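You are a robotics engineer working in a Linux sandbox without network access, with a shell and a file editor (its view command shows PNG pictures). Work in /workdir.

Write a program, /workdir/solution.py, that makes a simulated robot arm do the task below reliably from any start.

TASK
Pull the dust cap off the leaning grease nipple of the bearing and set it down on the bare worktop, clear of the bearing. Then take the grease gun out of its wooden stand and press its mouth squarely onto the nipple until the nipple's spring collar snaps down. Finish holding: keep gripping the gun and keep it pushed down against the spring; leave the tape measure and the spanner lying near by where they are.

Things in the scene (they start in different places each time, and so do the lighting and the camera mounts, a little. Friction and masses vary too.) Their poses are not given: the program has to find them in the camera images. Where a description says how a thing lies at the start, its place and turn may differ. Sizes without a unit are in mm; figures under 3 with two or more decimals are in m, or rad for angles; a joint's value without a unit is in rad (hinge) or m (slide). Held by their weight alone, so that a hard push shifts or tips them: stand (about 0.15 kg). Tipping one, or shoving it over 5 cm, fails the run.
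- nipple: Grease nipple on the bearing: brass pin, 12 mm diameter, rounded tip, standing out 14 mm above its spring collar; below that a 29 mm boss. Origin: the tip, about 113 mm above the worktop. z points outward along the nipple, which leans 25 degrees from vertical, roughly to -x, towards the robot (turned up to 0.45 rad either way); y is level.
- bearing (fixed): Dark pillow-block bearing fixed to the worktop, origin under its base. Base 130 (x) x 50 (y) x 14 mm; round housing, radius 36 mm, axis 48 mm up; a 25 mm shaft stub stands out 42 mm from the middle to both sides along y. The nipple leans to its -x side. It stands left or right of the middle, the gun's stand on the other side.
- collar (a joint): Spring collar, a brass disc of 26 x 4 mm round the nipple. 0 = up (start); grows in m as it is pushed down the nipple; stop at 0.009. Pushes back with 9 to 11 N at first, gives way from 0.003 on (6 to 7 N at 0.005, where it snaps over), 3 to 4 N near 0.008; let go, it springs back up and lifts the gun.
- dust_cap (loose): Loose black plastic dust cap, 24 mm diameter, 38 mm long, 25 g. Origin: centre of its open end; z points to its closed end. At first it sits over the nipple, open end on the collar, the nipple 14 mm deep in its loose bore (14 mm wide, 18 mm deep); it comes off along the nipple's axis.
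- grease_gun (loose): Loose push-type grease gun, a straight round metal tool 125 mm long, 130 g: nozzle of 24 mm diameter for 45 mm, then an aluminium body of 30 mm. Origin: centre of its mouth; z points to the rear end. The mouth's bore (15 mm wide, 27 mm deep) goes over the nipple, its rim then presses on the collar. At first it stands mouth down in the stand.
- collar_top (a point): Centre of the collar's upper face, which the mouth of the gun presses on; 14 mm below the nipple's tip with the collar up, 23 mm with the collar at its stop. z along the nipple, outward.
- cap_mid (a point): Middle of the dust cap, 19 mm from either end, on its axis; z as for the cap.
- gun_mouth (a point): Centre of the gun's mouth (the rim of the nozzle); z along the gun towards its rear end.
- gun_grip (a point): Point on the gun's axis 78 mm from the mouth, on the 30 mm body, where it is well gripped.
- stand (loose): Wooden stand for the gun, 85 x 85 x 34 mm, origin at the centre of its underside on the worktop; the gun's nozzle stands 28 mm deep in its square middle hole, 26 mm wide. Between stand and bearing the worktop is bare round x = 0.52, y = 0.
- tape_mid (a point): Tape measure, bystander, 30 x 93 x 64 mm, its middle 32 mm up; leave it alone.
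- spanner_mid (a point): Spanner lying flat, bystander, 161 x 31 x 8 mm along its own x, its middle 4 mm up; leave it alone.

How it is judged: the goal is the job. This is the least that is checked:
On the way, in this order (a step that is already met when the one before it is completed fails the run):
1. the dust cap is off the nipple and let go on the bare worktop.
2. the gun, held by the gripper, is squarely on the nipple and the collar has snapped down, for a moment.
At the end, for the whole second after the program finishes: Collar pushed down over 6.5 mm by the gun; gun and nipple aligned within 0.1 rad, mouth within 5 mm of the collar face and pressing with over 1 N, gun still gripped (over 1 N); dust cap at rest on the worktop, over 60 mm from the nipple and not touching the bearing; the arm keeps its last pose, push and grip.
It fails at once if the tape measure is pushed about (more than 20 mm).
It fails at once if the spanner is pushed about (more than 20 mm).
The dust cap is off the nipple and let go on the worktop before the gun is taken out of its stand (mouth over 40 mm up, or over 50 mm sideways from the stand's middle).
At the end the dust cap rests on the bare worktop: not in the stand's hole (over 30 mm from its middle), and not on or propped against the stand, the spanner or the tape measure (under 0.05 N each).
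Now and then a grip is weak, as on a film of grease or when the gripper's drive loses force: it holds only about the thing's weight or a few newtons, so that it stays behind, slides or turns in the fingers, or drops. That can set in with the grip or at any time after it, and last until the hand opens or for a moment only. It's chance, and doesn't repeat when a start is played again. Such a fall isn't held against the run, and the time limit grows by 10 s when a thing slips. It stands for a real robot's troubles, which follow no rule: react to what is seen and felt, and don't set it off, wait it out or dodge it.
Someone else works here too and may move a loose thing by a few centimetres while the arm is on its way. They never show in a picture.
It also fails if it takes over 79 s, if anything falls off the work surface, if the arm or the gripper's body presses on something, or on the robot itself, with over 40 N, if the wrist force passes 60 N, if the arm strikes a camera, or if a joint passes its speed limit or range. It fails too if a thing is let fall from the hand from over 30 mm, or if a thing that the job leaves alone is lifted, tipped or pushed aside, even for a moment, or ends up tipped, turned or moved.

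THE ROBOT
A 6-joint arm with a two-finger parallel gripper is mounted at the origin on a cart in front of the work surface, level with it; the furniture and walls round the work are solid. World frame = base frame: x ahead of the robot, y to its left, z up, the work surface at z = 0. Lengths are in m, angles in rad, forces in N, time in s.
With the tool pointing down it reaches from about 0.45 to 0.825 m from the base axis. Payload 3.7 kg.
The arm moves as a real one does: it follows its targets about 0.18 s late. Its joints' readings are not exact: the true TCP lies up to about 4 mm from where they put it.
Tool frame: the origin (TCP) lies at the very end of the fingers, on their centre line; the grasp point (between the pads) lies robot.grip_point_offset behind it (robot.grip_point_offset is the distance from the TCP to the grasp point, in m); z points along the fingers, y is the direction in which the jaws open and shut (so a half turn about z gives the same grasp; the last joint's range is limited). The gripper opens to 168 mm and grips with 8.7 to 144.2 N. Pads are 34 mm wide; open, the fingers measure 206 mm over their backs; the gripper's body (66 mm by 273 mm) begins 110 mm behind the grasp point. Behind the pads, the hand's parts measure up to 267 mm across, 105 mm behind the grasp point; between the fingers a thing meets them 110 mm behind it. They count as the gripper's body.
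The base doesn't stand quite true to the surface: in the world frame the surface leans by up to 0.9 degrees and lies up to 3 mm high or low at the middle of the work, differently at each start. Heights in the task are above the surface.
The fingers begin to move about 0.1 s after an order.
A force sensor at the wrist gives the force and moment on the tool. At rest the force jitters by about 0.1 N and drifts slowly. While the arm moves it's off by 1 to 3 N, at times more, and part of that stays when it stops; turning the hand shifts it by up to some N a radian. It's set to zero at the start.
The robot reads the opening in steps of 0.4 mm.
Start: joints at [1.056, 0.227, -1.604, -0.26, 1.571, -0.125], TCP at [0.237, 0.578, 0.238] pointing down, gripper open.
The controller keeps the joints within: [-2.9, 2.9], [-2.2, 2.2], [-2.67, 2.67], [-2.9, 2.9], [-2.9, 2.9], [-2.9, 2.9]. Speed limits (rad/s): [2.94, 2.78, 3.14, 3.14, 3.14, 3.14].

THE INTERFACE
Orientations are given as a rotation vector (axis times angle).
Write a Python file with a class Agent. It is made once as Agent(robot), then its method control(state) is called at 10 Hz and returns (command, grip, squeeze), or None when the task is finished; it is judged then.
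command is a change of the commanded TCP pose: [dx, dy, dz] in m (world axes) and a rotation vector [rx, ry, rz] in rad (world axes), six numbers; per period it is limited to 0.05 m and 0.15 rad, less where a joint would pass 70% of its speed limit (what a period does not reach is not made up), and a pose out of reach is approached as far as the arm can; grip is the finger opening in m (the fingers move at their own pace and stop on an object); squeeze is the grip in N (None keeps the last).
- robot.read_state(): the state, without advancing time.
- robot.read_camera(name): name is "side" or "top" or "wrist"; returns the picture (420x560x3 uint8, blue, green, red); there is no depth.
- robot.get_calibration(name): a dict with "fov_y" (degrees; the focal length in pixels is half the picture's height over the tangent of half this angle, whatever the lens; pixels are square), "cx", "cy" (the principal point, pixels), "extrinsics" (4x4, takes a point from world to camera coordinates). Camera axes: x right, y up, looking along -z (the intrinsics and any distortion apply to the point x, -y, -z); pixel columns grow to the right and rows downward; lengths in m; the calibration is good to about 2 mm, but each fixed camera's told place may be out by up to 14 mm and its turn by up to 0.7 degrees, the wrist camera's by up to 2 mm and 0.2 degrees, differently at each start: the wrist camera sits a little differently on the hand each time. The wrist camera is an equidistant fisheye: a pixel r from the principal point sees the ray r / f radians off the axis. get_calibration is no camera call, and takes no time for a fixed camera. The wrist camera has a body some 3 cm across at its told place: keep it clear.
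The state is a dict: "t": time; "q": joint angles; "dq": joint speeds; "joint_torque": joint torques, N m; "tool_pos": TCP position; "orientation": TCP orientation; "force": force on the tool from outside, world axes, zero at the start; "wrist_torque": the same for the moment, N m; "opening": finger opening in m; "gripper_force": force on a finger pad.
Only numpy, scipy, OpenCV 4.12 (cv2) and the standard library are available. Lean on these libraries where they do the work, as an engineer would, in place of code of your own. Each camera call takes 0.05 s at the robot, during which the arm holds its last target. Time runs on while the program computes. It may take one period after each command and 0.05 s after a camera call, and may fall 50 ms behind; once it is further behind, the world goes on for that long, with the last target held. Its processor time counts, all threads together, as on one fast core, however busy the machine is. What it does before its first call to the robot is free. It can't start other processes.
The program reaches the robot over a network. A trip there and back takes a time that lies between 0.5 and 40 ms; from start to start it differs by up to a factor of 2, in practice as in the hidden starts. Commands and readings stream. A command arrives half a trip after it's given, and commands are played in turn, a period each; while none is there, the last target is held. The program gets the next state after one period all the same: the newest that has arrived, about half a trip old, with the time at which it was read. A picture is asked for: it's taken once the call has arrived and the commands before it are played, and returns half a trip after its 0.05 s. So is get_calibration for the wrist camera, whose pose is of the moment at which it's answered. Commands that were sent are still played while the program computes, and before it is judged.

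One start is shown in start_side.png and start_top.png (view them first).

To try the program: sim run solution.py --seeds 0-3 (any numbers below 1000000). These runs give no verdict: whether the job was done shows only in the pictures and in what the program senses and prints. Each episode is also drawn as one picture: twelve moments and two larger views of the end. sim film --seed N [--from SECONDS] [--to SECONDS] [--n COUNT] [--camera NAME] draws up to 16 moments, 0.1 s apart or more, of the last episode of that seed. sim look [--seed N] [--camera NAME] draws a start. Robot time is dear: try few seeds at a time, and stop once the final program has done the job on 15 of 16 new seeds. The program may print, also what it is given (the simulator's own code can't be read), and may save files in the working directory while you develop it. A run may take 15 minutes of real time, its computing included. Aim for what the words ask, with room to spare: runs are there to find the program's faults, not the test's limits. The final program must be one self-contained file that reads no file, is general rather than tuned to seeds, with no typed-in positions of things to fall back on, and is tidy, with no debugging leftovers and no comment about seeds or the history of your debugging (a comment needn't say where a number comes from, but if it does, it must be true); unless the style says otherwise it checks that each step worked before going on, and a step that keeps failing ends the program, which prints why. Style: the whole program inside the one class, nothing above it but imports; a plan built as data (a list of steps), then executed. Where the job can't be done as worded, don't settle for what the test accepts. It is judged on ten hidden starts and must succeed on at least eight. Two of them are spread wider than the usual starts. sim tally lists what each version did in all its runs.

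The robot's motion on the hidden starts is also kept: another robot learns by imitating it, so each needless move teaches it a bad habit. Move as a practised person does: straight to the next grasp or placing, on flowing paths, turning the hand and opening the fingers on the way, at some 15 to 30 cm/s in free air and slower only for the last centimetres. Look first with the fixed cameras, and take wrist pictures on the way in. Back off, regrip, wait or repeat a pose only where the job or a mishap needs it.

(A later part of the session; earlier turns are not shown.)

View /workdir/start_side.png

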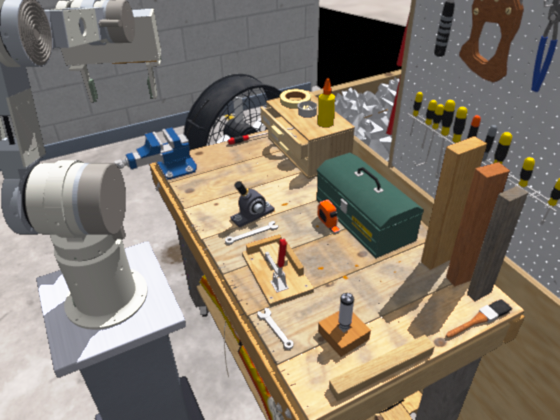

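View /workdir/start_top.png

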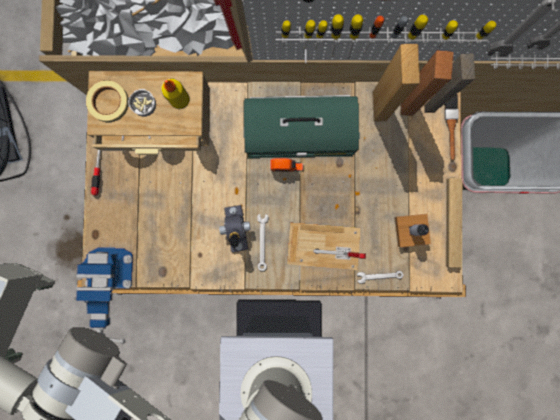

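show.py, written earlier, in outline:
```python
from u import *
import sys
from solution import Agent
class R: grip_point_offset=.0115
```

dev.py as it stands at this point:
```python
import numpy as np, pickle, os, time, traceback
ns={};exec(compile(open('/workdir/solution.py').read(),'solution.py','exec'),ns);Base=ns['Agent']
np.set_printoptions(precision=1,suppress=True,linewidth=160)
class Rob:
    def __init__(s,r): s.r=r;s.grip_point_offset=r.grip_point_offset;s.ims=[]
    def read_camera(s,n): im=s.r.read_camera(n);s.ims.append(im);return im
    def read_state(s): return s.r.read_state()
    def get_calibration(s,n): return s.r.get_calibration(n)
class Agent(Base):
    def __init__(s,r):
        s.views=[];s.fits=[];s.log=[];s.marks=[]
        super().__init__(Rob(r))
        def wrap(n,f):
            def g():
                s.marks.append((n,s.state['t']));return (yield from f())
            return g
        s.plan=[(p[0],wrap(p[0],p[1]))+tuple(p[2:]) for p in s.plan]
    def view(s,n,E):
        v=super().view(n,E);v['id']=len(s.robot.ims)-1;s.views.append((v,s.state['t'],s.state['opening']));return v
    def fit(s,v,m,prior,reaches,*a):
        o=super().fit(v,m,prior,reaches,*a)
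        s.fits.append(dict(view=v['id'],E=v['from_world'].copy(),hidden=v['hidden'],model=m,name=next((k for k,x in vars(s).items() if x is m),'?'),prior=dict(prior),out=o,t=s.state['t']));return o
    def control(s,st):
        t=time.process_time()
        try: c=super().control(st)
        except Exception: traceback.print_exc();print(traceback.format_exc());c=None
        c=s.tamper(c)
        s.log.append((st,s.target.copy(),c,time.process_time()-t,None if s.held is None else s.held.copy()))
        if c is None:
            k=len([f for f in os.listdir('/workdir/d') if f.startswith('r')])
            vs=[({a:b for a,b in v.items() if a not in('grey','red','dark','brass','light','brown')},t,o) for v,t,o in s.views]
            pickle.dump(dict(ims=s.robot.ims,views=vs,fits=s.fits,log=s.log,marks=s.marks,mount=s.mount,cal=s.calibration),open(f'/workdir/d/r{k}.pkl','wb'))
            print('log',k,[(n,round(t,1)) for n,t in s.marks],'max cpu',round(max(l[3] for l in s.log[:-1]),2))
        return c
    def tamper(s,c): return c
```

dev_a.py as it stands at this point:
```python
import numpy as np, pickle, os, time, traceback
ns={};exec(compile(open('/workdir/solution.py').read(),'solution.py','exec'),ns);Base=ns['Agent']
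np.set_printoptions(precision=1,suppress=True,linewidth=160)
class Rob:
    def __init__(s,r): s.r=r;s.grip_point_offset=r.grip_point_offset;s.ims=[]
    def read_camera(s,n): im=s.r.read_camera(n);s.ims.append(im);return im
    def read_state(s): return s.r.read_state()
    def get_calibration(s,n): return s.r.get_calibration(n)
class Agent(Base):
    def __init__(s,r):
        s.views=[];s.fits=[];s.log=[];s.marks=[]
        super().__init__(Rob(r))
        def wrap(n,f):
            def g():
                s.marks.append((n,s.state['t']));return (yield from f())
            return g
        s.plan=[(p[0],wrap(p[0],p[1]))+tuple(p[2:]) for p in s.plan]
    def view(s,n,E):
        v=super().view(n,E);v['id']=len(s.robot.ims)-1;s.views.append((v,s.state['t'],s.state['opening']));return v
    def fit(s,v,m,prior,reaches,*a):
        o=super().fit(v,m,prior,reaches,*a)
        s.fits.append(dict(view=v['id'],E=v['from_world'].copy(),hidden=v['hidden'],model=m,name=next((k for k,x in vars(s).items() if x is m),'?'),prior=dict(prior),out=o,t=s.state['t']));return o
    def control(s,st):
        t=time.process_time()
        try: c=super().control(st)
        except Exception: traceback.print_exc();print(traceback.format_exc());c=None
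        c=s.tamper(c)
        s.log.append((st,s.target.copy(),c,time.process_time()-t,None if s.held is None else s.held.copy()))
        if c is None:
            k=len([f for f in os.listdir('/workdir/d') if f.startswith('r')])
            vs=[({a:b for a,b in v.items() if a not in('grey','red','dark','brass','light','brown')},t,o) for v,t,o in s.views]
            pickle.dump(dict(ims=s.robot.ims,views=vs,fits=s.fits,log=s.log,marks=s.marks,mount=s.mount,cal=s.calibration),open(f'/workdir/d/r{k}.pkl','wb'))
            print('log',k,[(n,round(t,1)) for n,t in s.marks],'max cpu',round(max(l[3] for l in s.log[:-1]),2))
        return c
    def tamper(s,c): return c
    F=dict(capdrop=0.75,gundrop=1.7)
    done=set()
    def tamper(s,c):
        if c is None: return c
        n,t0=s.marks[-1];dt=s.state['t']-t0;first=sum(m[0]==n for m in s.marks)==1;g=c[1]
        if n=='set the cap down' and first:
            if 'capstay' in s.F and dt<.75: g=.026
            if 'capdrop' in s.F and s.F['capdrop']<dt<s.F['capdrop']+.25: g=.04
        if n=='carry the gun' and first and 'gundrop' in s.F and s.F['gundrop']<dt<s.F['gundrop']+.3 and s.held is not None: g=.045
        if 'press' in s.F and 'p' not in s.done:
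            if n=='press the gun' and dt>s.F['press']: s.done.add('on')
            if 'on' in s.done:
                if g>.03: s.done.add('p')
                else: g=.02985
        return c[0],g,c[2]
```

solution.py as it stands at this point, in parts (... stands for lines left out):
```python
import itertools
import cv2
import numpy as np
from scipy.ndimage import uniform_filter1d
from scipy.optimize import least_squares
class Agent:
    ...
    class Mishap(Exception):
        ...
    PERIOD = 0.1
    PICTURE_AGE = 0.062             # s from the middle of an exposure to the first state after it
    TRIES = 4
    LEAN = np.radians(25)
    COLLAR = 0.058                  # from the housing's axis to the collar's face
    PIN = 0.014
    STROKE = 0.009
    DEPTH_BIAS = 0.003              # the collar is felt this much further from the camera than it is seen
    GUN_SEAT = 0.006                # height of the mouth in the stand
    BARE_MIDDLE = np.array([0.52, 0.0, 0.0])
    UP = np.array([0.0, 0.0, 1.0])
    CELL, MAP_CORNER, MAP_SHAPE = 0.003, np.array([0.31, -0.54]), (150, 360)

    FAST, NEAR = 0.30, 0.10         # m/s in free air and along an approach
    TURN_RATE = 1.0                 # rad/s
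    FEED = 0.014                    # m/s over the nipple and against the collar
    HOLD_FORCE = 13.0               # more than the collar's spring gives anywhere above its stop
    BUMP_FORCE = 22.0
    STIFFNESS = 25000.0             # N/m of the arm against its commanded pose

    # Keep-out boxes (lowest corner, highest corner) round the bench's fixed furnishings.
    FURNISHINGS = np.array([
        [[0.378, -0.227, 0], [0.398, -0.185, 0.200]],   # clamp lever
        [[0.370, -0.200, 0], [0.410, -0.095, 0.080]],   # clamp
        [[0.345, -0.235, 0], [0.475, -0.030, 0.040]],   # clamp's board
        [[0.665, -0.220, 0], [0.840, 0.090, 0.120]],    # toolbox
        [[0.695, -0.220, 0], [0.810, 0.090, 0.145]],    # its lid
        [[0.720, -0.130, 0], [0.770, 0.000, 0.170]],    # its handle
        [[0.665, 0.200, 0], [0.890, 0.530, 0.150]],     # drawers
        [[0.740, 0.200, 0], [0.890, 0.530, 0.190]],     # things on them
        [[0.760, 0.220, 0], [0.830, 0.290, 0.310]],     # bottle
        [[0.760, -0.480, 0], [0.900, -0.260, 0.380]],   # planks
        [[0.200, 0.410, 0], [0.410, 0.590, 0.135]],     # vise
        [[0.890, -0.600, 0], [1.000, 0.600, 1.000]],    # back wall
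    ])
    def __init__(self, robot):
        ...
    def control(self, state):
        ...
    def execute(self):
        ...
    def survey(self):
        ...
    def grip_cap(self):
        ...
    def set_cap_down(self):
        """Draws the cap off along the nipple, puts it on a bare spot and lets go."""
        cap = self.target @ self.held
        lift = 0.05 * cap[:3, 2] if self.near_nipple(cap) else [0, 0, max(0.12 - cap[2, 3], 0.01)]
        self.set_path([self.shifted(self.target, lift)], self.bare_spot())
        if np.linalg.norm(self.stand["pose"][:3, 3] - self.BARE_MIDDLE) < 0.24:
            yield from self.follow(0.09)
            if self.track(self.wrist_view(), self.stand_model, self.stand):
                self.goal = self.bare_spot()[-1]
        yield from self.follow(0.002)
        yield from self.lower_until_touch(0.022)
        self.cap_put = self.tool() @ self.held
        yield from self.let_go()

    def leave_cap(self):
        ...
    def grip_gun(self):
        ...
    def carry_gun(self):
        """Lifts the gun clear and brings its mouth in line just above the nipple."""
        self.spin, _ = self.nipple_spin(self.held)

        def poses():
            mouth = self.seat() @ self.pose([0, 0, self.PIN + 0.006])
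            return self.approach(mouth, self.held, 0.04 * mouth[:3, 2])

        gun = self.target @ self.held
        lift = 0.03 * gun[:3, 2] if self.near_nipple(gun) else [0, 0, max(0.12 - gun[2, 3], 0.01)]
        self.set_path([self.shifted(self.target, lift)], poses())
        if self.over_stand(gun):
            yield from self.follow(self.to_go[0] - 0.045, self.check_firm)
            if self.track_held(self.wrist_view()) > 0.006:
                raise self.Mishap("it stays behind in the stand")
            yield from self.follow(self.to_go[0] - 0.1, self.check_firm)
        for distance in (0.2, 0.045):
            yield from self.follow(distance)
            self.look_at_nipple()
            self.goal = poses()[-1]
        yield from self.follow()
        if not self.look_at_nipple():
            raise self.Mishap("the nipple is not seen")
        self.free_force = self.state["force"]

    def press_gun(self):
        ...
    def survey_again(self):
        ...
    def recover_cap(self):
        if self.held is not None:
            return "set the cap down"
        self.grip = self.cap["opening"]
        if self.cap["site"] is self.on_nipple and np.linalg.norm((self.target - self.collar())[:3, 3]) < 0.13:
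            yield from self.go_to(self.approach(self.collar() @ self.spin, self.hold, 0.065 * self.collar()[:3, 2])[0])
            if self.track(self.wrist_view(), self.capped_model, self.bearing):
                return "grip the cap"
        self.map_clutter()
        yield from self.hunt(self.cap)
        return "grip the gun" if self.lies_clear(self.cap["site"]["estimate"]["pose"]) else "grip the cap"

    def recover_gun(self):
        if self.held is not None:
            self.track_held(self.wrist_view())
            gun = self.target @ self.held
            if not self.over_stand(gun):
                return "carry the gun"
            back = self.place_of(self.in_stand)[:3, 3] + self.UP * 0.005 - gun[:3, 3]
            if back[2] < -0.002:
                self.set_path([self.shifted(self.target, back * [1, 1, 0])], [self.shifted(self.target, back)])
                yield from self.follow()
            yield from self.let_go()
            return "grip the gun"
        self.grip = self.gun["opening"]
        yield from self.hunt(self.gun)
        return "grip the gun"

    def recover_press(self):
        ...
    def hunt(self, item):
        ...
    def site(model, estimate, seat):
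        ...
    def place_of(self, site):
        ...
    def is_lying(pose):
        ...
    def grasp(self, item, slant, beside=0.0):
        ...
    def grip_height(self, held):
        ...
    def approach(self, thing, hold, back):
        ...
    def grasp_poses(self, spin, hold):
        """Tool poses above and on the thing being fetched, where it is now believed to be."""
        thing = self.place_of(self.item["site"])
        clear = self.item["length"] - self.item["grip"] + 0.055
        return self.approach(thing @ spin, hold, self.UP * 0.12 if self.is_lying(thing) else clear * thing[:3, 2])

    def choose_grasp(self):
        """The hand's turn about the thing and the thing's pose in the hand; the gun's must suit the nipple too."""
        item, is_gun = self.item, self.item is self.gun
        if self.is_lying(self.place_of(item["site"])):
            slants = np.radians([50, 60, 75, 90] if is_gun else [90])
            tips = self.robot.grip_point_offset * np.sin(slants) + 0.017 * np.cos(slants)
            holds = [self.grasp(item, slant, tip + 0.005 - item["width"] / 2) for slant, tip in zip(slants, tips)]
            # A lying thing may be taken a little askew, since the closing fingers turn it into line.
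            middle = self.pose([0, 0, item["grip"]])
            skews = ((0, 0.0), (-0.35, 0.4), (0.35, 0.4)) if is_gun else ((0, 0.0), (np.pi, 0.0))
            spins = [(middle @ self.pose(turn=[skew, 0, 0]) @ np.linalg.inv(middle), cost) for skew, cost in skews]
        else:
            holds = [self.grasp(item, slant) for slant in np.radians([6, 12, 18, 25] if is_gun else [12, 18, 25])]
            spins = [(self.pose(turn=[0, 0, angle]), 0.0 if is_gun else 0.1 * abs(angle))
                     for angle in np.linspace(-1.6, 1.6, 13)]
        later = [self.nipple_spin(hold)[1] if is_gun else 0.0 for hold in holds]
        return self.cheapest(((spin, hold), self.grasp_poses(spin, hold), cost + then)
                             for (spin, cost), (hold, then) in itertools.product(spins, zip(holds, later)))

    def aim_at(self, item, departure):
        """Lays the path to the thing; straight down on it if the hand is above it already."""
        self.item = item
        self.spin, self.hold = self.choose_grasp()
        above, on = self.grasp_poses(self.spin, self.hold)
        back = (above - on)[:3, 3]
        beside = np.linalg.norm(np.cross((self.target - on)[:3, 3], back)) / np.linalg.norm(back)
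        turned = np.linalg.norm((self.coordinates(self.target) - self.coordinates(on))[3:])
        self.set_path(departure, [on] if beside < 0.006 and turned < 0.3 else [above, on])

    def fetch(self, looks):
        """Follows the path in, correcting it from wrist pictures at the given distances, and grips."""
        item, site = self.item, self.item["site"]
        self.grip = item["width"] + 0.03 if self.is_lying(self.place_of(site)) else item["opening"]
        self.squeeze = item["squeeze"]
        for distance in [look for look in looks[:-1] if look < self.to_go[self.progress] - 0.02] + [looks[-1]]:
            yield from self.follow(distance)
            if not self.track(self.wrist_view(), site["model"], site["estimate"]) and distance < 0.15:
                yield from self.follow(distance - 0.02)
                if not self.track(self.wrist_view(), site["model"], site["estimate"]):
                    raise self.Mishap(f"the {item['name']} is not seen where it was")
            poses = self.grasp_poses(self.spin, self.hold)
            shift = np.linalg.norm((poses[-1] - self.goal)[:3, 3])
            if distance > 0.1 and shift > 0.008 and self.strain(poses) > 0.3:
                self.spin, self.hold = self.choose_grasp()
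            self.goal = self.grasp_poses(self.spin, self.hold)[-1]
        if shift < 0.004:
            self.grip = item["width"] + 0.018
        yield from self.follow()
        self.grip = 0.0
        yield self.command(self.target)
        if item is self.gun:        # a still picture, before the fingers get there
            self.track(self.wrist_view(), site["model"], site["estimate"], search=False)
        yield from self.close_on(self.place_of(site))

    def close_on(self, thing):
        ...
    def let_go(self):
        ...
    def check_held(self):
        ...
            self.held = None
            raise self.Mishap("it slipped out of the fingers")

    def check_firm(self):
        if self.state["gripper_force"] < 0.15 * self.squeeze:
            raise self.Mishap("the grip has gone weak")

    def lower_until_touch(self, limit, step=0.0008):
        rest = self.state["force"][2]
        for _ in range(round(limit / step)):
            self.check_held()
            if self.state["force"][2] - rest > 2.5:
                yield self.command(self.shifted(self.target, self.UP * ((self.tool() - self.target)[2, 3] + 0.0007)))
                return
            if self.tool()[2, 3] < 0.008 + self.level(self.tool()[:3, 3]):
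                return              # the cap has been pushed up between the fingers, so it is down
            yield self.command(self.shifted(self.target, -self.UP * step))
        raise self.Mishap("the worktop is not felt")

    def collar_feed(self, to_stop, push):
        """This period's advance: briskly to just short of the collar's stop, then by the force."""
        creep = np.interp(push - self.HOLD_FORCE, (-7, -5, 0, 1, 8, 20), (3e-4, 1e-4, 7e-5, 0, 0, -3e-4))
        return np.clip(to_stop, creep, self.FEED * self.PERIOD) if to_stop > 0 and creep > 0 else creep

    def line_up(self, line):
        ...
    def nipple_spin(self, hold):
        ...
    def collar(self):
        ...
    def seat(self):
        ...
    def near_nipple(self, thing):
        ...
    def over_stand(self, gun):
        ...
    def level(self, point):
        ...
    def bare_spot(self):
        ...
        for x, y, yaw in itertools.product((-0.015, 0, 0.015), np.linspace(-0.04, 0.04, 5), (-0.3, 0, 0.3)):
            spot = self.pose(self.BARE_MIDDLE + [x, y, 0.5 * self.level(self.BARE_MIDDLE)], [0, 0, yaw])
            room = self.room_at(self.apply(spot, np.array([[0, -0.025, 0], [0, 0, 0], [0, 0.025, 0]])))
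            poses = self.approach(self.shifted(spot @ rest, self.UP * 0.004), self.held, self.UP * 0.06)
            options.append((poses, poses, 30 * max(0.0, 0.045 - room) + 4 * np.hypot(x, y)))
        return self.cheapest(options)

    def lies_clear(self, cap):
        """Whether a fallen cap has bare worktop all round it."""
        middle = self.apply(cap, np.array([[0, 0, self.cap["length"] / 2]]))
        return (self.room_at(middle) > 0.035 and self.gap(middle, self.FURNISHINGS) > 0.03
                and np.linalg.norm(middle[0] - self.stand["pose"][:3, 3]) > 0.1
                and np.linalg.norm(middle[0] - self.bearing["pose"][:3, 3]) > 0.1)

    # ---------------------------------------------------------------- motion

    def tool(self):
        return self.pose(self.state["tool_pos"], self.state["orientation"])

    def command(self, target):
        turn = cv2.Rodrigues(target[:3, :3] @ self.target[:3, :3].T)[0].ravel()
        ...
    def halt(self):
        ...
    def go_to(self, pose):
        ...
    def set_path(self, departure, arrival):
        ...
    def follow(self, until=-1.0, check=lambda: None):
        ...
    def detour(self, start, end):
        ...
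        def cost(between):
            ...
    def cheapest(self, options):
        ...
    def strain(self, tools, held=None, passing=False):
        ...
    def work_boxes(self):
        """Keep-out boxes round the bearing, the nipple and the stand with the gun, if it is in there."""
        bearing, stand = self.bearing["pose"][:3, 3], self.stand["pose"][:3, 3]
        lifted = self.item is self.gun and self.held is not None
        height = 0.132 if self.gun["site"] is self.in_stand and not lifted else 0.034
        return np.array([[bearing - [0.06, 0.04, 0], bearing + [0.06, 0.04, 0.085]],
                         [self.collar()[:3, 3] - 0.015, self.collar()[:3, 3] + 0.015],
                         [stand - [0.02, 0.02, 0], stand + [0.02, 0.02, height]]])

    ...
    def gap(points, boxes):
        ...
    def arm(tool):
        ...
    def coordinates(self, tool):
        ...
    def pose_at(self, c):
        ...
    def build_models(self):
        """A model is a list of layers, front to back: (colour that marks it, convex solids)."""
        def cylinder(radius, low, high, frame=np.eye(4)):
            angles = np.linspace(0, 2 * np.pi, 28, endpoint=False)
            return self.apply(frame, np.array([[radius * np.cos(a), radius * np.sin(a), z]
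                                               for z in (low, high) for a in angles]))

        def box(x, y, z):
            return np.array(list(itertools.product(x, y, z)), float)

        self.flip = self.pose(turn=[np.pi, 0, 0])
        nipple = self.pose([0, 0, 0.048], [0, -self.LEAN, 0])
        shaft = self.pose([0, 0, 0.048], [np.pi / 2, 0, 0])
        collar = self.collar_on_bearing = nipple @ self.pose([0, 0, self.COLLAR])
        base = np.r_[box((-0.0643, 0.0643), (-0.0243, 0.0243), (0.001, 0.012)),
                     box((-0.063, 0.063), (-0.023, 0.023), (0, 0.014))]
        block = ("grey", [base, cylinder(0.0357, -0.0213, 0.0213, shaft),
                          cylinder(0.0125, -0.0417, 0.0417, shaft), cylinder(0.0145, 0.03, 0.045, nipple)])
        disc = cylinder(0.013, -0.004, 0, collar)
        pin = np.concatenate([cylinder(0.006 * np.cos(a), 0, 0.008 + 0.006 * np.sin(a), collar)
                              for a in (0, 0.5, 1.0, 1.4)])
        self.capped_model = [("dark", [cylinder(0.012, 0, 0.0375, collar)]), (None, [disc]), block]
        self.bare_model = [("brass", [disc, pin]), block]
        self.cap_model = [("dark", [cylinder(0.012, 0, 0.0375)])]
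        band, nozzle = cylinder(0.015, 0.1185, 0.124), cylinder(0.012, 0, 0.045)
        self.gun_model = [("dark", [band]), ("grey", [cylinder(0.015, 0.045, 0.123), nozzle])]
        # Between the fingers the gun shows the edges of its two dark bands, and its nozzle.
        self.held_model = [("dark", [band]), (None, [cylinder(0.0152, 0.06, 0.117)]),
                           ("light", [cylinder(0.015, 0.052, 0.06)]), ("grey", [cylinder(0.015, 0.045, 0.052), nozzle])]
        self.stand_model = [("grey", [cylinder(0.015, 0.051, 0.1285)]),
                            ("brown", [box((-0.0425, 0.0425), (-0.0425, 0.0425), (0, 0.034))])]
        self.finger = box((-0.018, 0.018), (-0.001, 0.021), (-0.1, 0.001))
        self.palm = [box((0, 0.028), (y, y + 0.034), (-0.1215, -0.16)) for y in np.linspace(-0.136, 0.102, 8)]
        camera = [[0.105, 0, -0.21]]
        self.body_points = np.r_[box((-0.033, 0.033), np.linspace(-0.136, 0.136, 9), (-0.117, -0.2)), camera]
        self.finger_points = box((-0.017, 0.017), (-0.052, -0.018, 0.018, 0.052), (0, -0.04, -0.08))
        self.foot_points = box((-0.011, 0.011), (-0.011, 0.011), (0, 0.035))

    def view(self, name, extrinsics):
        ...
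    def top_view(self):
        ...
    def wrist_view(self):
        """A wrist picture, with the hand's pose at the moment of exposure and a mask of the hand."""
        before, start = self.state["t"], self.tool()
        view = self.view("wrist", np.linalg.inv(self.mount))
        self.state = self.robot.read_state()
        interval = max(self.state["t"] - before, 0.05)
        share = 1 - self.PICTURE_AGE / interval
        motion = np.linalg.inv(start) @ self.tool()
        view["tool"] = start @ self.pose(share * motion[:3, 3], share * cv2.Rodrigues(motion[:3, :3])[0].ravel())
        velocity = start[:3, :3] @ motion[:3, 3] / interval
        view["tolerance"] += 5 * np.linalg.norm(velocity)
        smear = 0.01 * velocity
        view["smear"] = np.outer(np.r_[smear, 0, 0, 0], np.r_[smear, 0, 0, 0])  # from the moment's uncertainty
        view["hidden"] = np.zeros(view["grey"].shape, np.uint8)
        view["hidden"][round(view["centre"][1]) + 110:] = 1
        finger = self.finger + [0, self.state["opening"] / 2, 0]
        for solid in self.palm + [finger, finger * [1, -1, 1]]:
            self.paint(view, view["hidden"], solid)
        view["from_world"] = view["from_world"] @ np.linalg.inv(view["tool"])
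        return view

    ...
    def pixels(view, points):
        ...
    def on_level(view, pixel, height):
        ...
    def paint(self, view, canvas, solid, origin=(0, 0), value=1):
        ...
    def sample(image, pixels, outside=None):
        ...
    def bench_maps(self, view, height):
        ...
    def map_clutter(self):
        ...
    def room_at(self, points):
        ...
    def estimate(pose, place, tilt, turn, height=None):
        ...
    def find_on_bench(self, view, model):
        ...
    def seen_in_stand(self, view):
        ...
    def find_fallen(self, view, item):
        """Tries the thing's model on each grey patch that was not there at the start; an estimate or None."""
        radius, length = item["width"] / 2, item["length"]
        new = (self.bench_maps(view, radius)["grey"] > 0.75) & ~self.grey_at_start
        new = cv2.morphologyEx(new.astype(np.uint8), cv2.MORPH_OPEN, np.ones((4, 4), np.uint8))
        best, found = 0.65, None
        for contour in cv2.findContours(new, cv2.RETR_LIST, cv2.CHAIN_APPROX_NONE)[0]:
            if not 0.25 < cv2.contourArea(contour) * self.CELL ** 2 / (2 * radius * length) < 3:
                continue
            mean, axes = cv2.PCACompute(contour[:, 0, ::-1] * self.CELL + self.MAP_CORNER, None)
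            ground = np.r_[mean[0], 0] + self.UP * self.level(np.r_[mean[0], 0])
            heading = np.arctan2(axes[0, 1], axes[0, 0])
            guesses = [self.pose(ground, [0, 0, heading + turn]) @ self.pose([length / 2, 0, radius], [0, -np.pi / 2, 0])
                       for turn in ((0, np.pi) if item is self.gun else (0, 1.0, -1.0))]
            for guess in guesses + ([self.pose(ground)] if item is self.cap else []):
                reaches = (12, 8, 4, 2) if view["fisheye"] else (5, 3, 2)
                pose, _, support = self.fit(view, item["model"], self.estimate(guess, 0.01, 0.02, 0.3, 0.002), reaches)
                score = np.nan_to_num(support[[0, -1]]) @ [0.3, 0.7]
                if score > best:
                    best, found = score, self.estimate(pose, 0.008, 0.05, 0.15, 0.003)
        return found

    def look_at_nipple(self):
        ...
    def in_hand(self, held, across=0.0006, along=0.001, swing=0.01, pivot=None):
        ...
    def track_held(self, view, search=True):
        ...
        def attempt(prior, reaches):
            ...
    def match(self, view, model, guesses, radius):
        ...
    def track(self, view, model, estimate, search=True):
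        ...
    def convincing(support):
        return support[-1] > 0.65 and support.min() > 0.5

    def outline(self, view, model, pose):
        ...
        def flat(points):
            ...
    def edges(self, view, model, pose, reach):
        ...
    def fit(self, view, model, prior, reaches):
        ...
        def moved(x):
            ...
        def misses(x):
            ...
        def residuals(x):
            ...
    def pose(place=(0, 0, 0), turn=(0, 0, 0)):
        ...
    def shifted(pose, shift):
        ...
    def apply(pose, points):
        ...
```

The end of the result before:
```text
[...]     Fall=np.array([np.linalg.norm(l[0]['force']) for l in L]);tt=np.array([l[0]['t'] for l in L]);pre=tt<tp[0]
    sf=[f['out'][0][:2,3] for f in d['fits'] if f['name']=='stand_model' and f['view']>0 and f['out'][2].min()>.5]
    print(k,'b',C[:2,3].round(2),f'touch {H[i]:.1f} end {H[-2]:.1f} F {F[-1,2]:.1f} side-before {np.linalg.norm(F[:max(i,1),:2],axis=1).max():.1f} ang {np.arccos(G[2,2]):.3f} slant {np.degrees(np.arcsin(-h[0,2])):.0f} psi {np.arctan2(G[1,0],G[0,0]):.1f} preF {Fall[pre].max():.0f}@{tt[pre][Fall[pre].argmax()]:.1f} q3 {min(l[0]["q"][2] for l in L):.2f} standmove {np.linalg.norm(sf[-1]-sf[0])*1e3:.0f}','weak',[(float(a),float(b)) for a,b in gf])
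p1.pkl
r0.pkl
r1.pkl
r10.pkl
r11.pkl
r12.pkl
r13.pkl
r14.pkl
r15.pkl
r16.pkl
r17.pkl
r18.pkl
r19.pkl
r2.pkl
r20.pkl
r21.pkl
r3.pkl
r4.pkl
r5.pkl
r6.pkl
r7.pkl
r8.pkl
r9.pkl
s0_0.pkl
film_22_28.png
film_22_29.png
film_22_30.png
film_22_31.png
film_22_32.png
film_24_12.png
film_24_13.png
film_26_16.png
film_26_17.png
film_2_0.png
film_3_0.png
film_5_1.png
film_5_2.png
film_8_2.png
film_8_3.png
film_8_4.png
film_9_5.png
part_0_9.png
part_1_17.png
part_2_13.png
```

```bash
cd /workdir && python3 show.py 20 13 24 | cut -c1-150 | tail -40; python3 -c "
from show import *
d=load(20)
o=[]
for i in (10,11,12,18):
    v,t,op=d['views'][i];im=d['ims'][i].copy()
    if v['hidden'] is not None: im[cv2.Canny(v['hidden']*255,50,100)>0]=(255,0,255)
    o.append(im);print(i,t,op)
cv2.imwrite('b.png',np.vstack([np.hstack(o[:2]),np.hstack(o[2:])]))"
```

View /workdir/a.png

View /workdir/b.png

```text
13 16.4 gun_model [ 395.9 -306.7   15. ] [-0.295 -0.956 -0.002] col  [ nan 0.02] [6.6 7.9 3. ]
13 16.4 gun_model [ 338.8 -243.7   15.3] [-0.343 -0.939 -0.003] col  [ nan 0.13] [2.  2.2 3. ]
14 16.6 gun_model [ 396.9 -306.9   15. ] [-0.254 -0.967 -0.003] col  [ nan 0.03] [5.6 7.9 3. ]
14 16.6 gun_model [ 456.1 -314.8   15. ] [-0.305 -0.952 -0.003] col  [nan  0.] [8. 8. 3.]
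15 17.7 stand_model [600.1 157.6  -7.3] [-0.005  0.003  1.   ] col  [ nan 0.08] [4.3 3.6 3.7]
15 17.7 stand_model [631.1  80.8  -0.4] [-0.004  0.003  1.   ] col  [ nan 0.32] [1.9 3.  2.7]
15 17.7 gun_model [ 526.2 -151.1   17.6] [-0.271 -0.962  0.016] col  [1. 1.] [0.7 1.1 1.7]
15 17.7 gun_model [ 491.2 -270.7   17. ] [ 0.297  0.955 -0.011] col  [0.15 0.58] [0.8 0.8 1.9]
16 18.4 gun_model [ 524.6 -153.    17.8] [-0.273 -0.962  0.024] col  [1. 1.] [1.1 1.8 2.7]
17 18.9 gun_model [ 525.  -153.2   17.4] [-0.27  -0.962  0.037] col  [1. 1.] [0.5 0.9 2.2]
18 19.3 gun_model [ 525.3 -152.5   17.3] [-0.268 -0.963  0.031] col  [nan  1.] [0.4 1.2 2.5]
18 19.3 gun_model [ 525.3 -152.4   17.2] [-0.267 -0.963  0.036] col  [nan  1.] [0.5 1.3 2.7]
19 19.6 gun_model [ 525.3 -152.3   16.8] [-0.267 -0.963  0.025] col  [nan  1.] [0.3 1.1 2.2]
19 19.6 gun_model [ 525.3 -152.2   16.5] [-0.266 -0.963  0.036] col  [nan  1.] [0.4 1.2 2.5]
20 20.9 stand_model [601.1 168.1   0.5] [-0.005  0.003  1.   ] col  [0.   0.98] [0.6 2.3 2.1]
20 20.9 stand_model [601.8 170.7  -1.8] [-0.005  0.003  1.   ] col  [0.   0.98] [0.6 2.5 2.2]
20 20.9 gun_model [ 780.3 -313.3   20.9] [-0.974  0.226  0.005] col  [ nan 0.81] [1.6 0.6 1.9]
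20 20.9 gun_model [ 531.3 -131.9   17.1] [-0.266 -0.964 -0.   ] col  [ nan 0.56] [2.7 9.6 2. ]
21 23.1 stand_model [ 391. -175.    0.] [-0.  0.  1.] col  [0.54 0.49] [0.4 0.6 0.1]
21 23.1 stand_model [ 390.9 -176.3    0. ] [-0.  0.  1.] col  [0.54 0.43] [0.4 0.5 0.1]
21 23.1 gun_model [651.6 223.9  18.8] [-0.686 -0.727  0.004] col  [0.35 0.08] [1.6 1.7 2. ]
21 23.1 gun_model [ 526.8 -150.5   17.7] [-0.279 -0.96   0.012] col  [0.94 1.  ] [0.5 0.7 2. ]
22 24.4 gun_model [ 526.8 -150.5   17.7] [-0.279 -0.96   0.012] col  [nan nan] [8. 8. 3.]
22 24.4 gun_model [532.8 -63.2  17.7] [-0.551 -0.835  0.012] col  [nan nan] [8. 8. 3.]
23 25.0 gun_model [ 525.  -150.3   17.8] [-0.272 -0.962  0.013] col  [nan  1.] [0.8 1.1 2.9]
23 25.0 gun_model [482.9 -60.8  17.8] [-0.602 -0.798  0.012] col  [ nan 0.15] [4.7 6.9 3. ]
24 25.1 gun_model [ 525.6 -151.4   17.6] [-0.269 -0.963  0.011] col  [nan  1.] [0.4 1.1 2.8]
24 25.1 gun_model [ 525.6 -151.4   17.6] [-0.269 -0.963  0.012] col  [nan  1.] [0.4 1.1 2.8]
10 13.075 0.044879999999999996
11 14.1833 0.06919
12 15.5167 0.05984
18 19.325 0.05984
```

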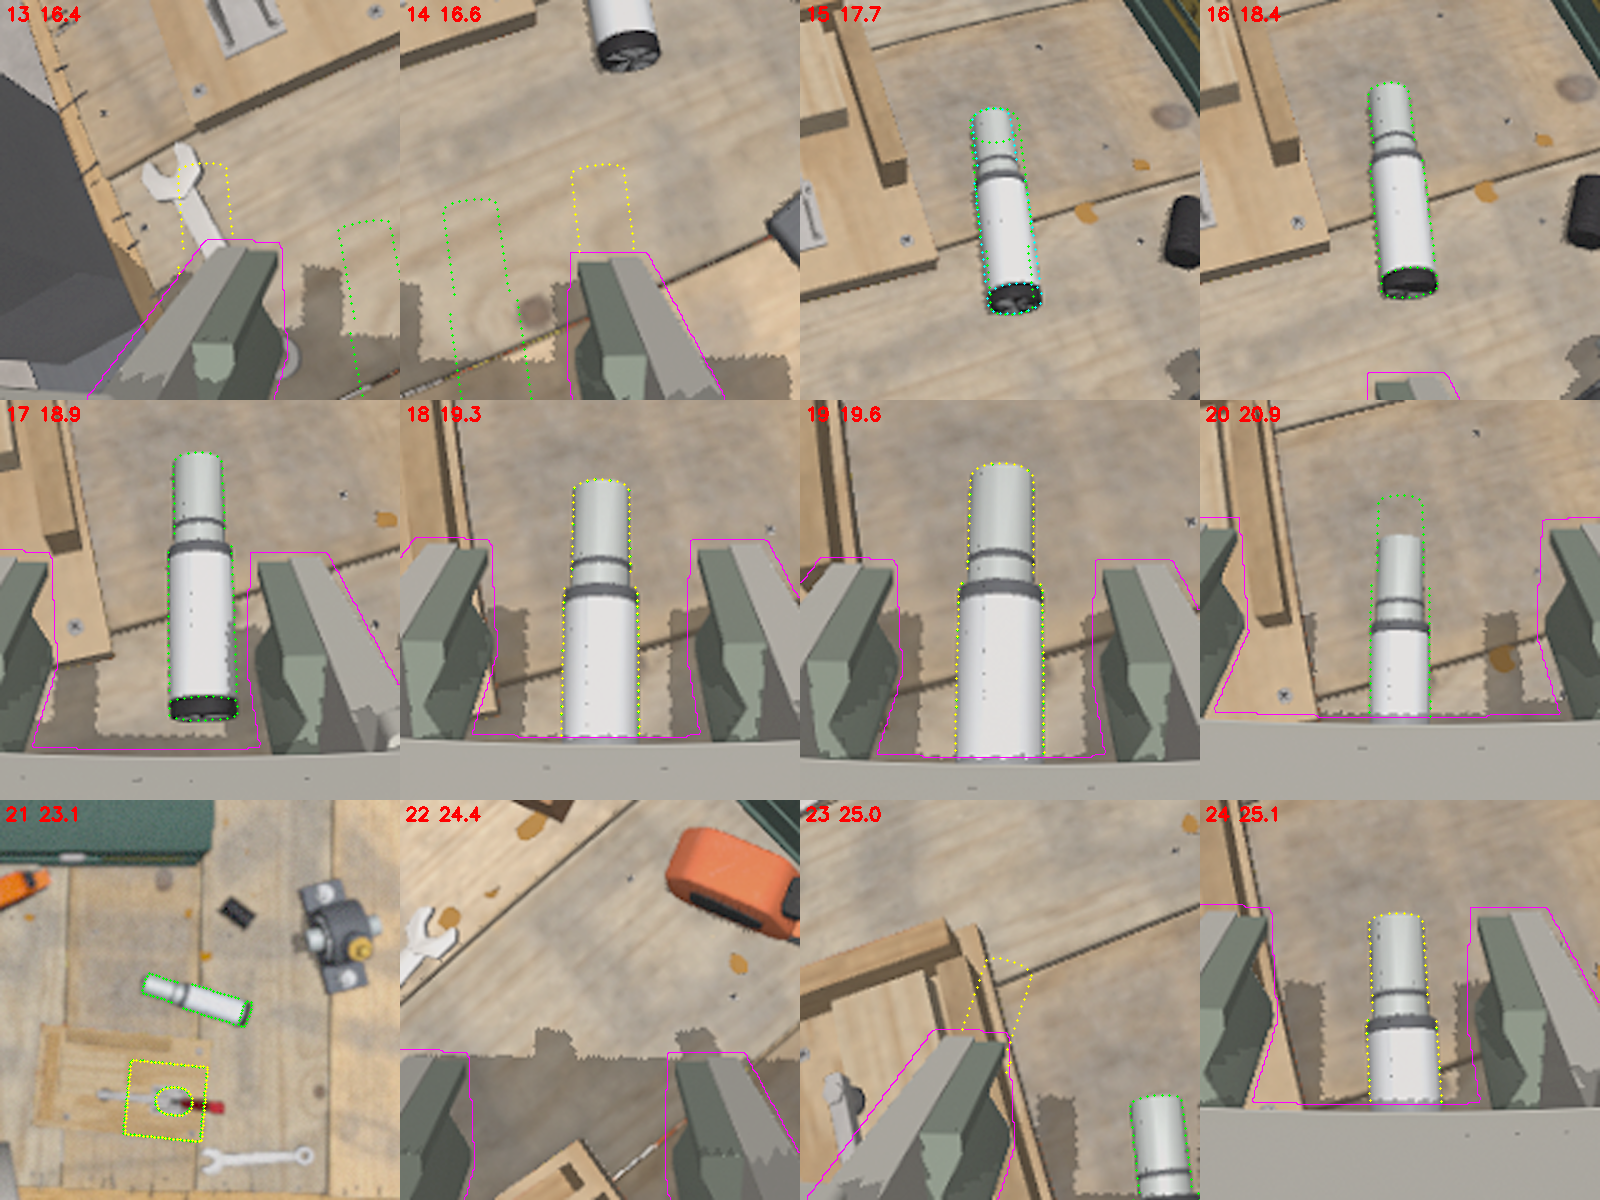

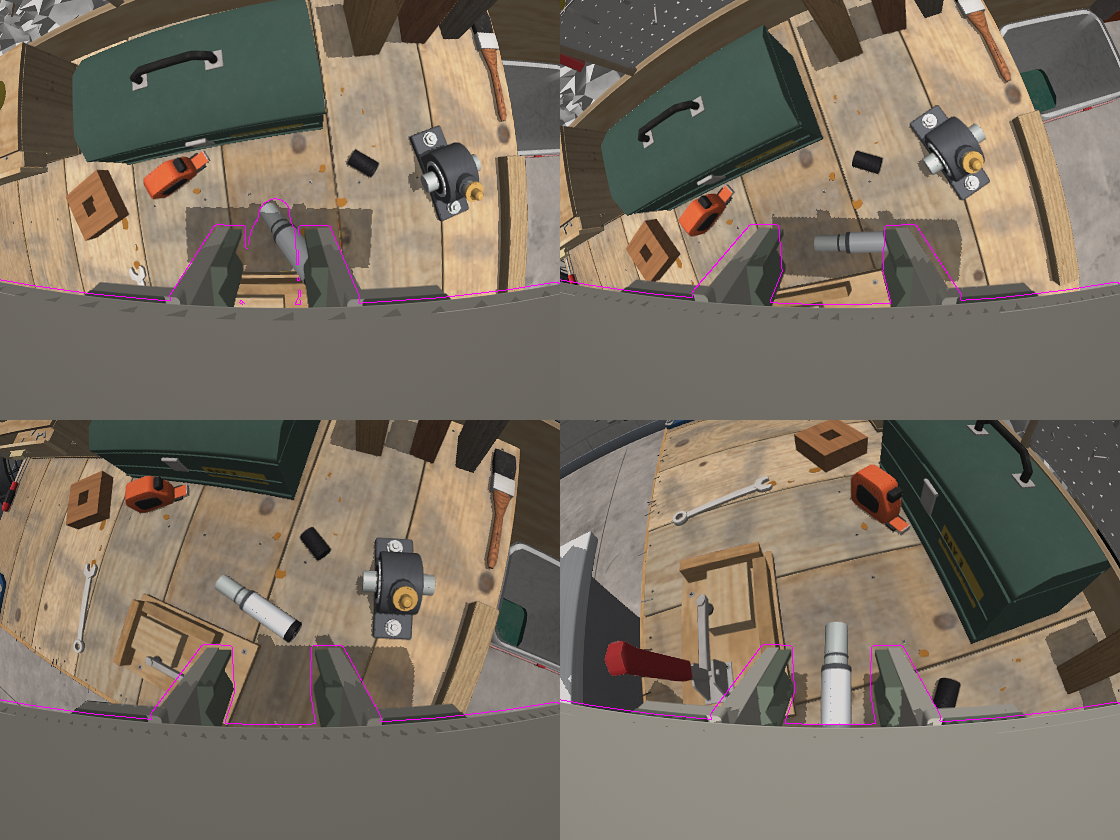

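```bash
cd /workdir && cp solution.py v13.py && cat > e1.py <<'E'
from ed import *
e=Ed()
e.rep("return support[-1] > 0.65 and support.min() > 0.5","return support[-1] > 0.65 and np.nanmin(support) > 0.5")
e.rep("""        finger = self.finger + [0, self.state["opening"] / 2, 0]
        for solid in self.palm + [finger, finger * [1, -1, 1]]:
""","""        jaw = [solid + [0, self.state["opening"] / 2, 0] for solid in self.jaw]
        for solid in self.palm + jaw + [solid * [1, -1, 1] for solid in jaw]:
""")
e.rep("""        self.finger = box((-0.018, 0.018), (-0.001, 0.021), (-0.1, 0.001))
""","""        self.jaw = [box((-0.018, 0.018), (-0.001, 0.021), (-0.1, 0.001)), box((0, 0.025), (0.02, 0.09), (-0.111, -0.13))]
""")
e.rep("""                score = np.nan_to_num(support[[0, -1]]) @ [0.3, 0.7]
                if score > best:
                    best, found = score, self.estimate(pose, 0.008, 0.05, 0.15, 0.003)
""","""                if support.mean() > best:
                    best, found = support.mean(), self.estimate(pose, 0.008, 0.02, 0.15, 0.002)
""")
# lowering
e.cut("    def lower_until_touch(","    def collar_feed(",'''    def lower(self, limit, step=0.0008):
        """Creeps down by the limit at most; gives how much of it was left when something was felt."""
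        rest = self.state["force"][2]
        for left in np.arange(limit, step / 2, -step):
            self.check_held()
            if self.state["force"][2] - rest > 2.5:
                yield self.command(self.shifted(self.target, self.UP * ((self.tool() - self.target)[2, 3] + 0.0007)))
                return left
            if self.held is not None and self.tool()[2, 3] < 0.008 + self.level(self.tool()[:3, 3]):
                return left         # the cap has been pushed up between the fingers, so it is down
            yield self.command(self.shifted(self.target, -self.UP * step))
        return 0.0

''')
e.rep("""        yield from self.lower_until_touch(0.022)
        self.cap_put = self.tool() @ self.held
""","""        if (yield from self.lower(0.022)) == 0:
            raise self.Mishap("the worktop is not felt")
        self.cap_put = self.tool() @ self.held
""")
e.rep("""        thing = self.place_of(self.item["site"])
        clear = self.item["length"] - self.item["grip"] + 0.055
        return self.approach(thing @ spin, hold, self.UP * 0.12 if self.is_lying(thing) else clear * thing[:3, 2])
""","""        thing = self.place_of(self.item["site"])
        if self.is_lying(thing):
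            return self.approach(self.shifted(thing @ spin, self.UP * self.CREEP), hold, self.UP * 0.1)
        return self.approach(thing @ spin, hold, (self.item["length"] - self.item["grip"] + 0.055) * thing[:3, 2])

    def cramped(self, spin, hold):
        \"\"\"0 if the open hand has room round a fallen thing; about 1 if it would touch something.\"\"\"
        if self.item["site"] is self.on_nipple or self.item["site"] is self.in_stand:
            return 0.0
        tool = self.place_of(self.item["site"]) @ spin @ np.linalg.inv(hold)
        room = self.room_at(self.apply(tool, self.finger_points[self.finger_points[:, 2] == 0]))
        return self.strain([tool], passing=True) + 0.4 * max(1 - room / 0.01, 0.0)
""")
e.rep("np.radians([50, 60, 75, 90] if is_gun else [90])","np.radians([50, 60, 75, 90] if is_gun else [70, 90, 110])")
e.rep("0.017 * np.cos(slants)","0.017 * abs(np.cos(slants))")
e.rep("""            skews = ((0, 0.0), (-0.35, 0.4), (0.35, 0.4)) if is_gun else ((0, 0.0), (np.pi, 0.0))
            spins = [(middle @ self.pose(turn=[skew, 0, 0]) @ np.linalg.inv(middle), cost) for skew, cost in skews]
""","""            spins = [(middle @ self.pose(turn=[end + skew, 0, 0]) @ np.linalg.inv(middle), abs(skew))
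                     for end in ((0,) if is_gun else (0, np.pi)) for skew in (0, -0.35, 0.35)]
""")
e.rep("self.grasp_poses(spin, hold), cost + then)\n","self.grasp_poses(spin, hold), cost + then + 2 * self.cramped(spin, hold))\n")
e.rep("""        self.spin, self.hold = self.choose_grasp()
        above, on""","""        self.spin, self.hold = self.choose_grasp()
        if self.cramped(self.spin, self.hold) > 1:
            raise self.Mishap(f"the {item['name']} lies where the hand has no room")
        above, on""")
e.rep("""        self.grip = item["width"] + 0.03 if self.is_lying(self.place_of(site)) else item["opening"]
""","""        lying = self.is_lying(self.place_of(site))
        self.grip = item["width"] + 0.03 if lying else item["opening"]
""")
e.rep("""        yield from self.follow()
        self.grip = 0.0
""","""        yield from self.follow()
        if lying and (yield from self.lower(self.CREEP)) > 0.007:
            raise self.Mishap("the fingers came down on something")
        self.grip = 0.0
""")
e.rep("""    HOLD_FORCE =""","""    CREEP = 0.016                   # the last of the way down to a lying thing is felt out
    HOLD_FORCE =""")
e.rep("""        return "grip the gun" if self.lies_clear(self.cap["site"]["estimate"]["pose"]) else "grip the cap"
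""","""        self.item, self.cap_put = self.cap, self.cap["site"]["estimate"]["pose"]
        in_reach = self.cramped(*self.choose_grasp()) < 0.6
        return "grip the gun" if self.lies_clear(self.cap_put, roomy=in_reach) else "grip the cap"
""")
e.cut("    def lies_clear(","    # ---------------------------------------------------------------- motion",'''    def lies_clear(self, cap, roomy=True):
        """Whether a fallen cap is on the worktop and clear of the bearing; if roomy, of all else too."""
        middle = self.apply(cap, np.array([[0, 0, self.cap["length"] / 2]]))
        boxes = self.work_boxes()
        others = self.gap(middle, np.r_[self.FURNISHINGS, boxes[2:]])
        apart = min(self.room_at(middle), others) > 0.025 if roomy else others > 0
        return apart and self.gap(middle, boxes[:2]) > 0.02

''')
e.rep("""                         [stand - [0.02, 0.02, 0], stand + [0.02, 0.02, height]]])""","""                         [stand - [0.05, 0.05, 0], stand + [0.05, 0.05, 0.034]],
                         [stand - [0.02, 0.02, 0], stand + [0.02, 0.02, height]]])""")
e.save()
E
python3 e1.py; cat ed.py; python3 - <<'E'
from show import *
d=load(20)
o=[]
class RR:
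    grip_point_offset=.0115
for i in (10,11,12,18):
    v,t,op=d['views'][i];im=d['ims'][i].copy()
    w=dict(v,from_world=a.flip@np.linalg.inv(d['mount']));h=np.zeros((420,560),np.uint8)
    jaw=[s+[0,op/2,0] for s in a.jaw]
    for s in a.palm+jaw+[s*[1,-1,1] for s in jaw]: a.paint(w,h,s)
    im[cv2.Canny(h*255,50,100)>0]=(255,0,255)
    o.append(cv2.resize(im[200:330],None,fx=2,fy=2))
cv2.imwrite('b.png',np.vstack(o))
E
```

View /workdir/b.png

```text
class Ed:
    def __init__(s): s.s=open('solution.py').read()
    def rep(s,a,b):
        assert s.s.count(a)==1,(s.s.count(a),a); s.s=s.s.replace(a,b)
    def cut(s,a,b,new):
        i=s.s.index(a);j=s.s.index(b,i);s.s=s.s[:i]+new+s.s[j:]
    def save(s): open('solution.py','w').write(s.s)
```

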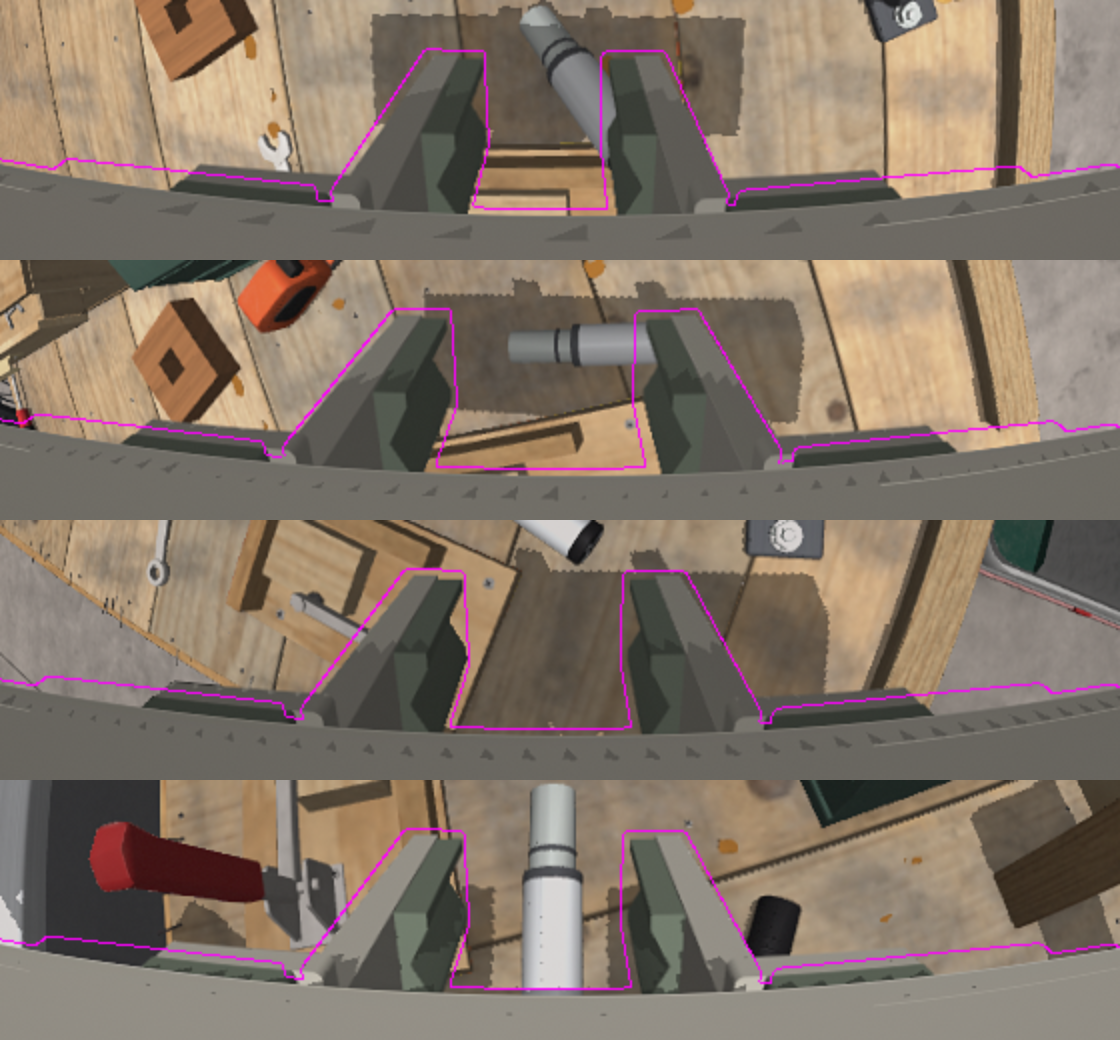

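```bash
cd /workdir && cat > e1.py <<'E'
from ed import *
e=Ed()
e.rep("""        self.jaw = [box((-0.018, 0.018), (-0.001, 0.021), (-0.1, 0.001)), box((0, 0.025), (0.02, 0.09), (-0.111, -0.13))]
""","""        self.jaw = [box((-0.018, 0.018), (-0.001, 0.021), (-0.1, 0.001)),
                    box((0, 0.025), (0.018, 0.07), (-0.106, -0.13))]
""")
e.rep("""        room = self.room_at(self.apply(tool, self.finger_points[self.finger_points[:, 2] == 0]))
""","""        tips = self.apply(tool, self.finger_points[self.finger_points[:, 2] == 0])
        room = self.room_at(tips)
        if self.item is self.gun:
            room = min(room, np.linalg.norm(tips - self.cap_put[:3, 3], axis=1).min() - 0.025)
""")
e.save()
E
python3 e1.py
python3 - <<'E'
s=open('/workdir/dev.py').read()
s=s.replace("        if c is None:\n            k=","        if c is None or (np.linalg.norm(st['force'])>35 and not hasattr(s,'dumped')):\n            s.dumped=1\n            k=")
open('/workdir/dev.py','w').write(s)
E
. ./mk.sh; cat dev_b.py | grep F=; mk a "dict(capdrop=0.75,gundrop=1.7)"; sim run dev_a.py --seeds 12; 
```

```text
    F=dict(capdrop=1.15,gundrop=2.1)
seed 12: ran (20.57 s, 1.02 s of it while the program computed)
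  peaks (forces smoothed over 0.04 s; joint_speed as a share of its limit): {'wrist_N': 12.02, 'joint_speed': 0.27}
  printed:
    6.5 s, set the cap down: it slipped out of the fingers
    13.4 s, carry the gun: it slipped out of the fingers
    16.3 s, grip the gun: the gun lies where the hand has no room
    17.2 s, grip the gun: the gun lies where the hand has no room
    18.1 s, grip the gun: the gun lies where the hand has no room
    19.0 s, grip the gun: the gun lies where the hand has no room
    giving up: 'grip the gun' failed 4 times
    log 22 [('survey the bench', 0.0), ('grip the cap', 0.0), ('set the cap down', 5.2), ('grip the gun', 7.5), ('carry the gun', 10.9), ('grip the gun', 16.3), ('grip the gun', 17.2), ('grip the gun', 18.1), ('grip the gun', 19.0)] max cpu 0.28
seed 12 drawn, picture: /workdir/pics/film_27_12.png
1 run
```

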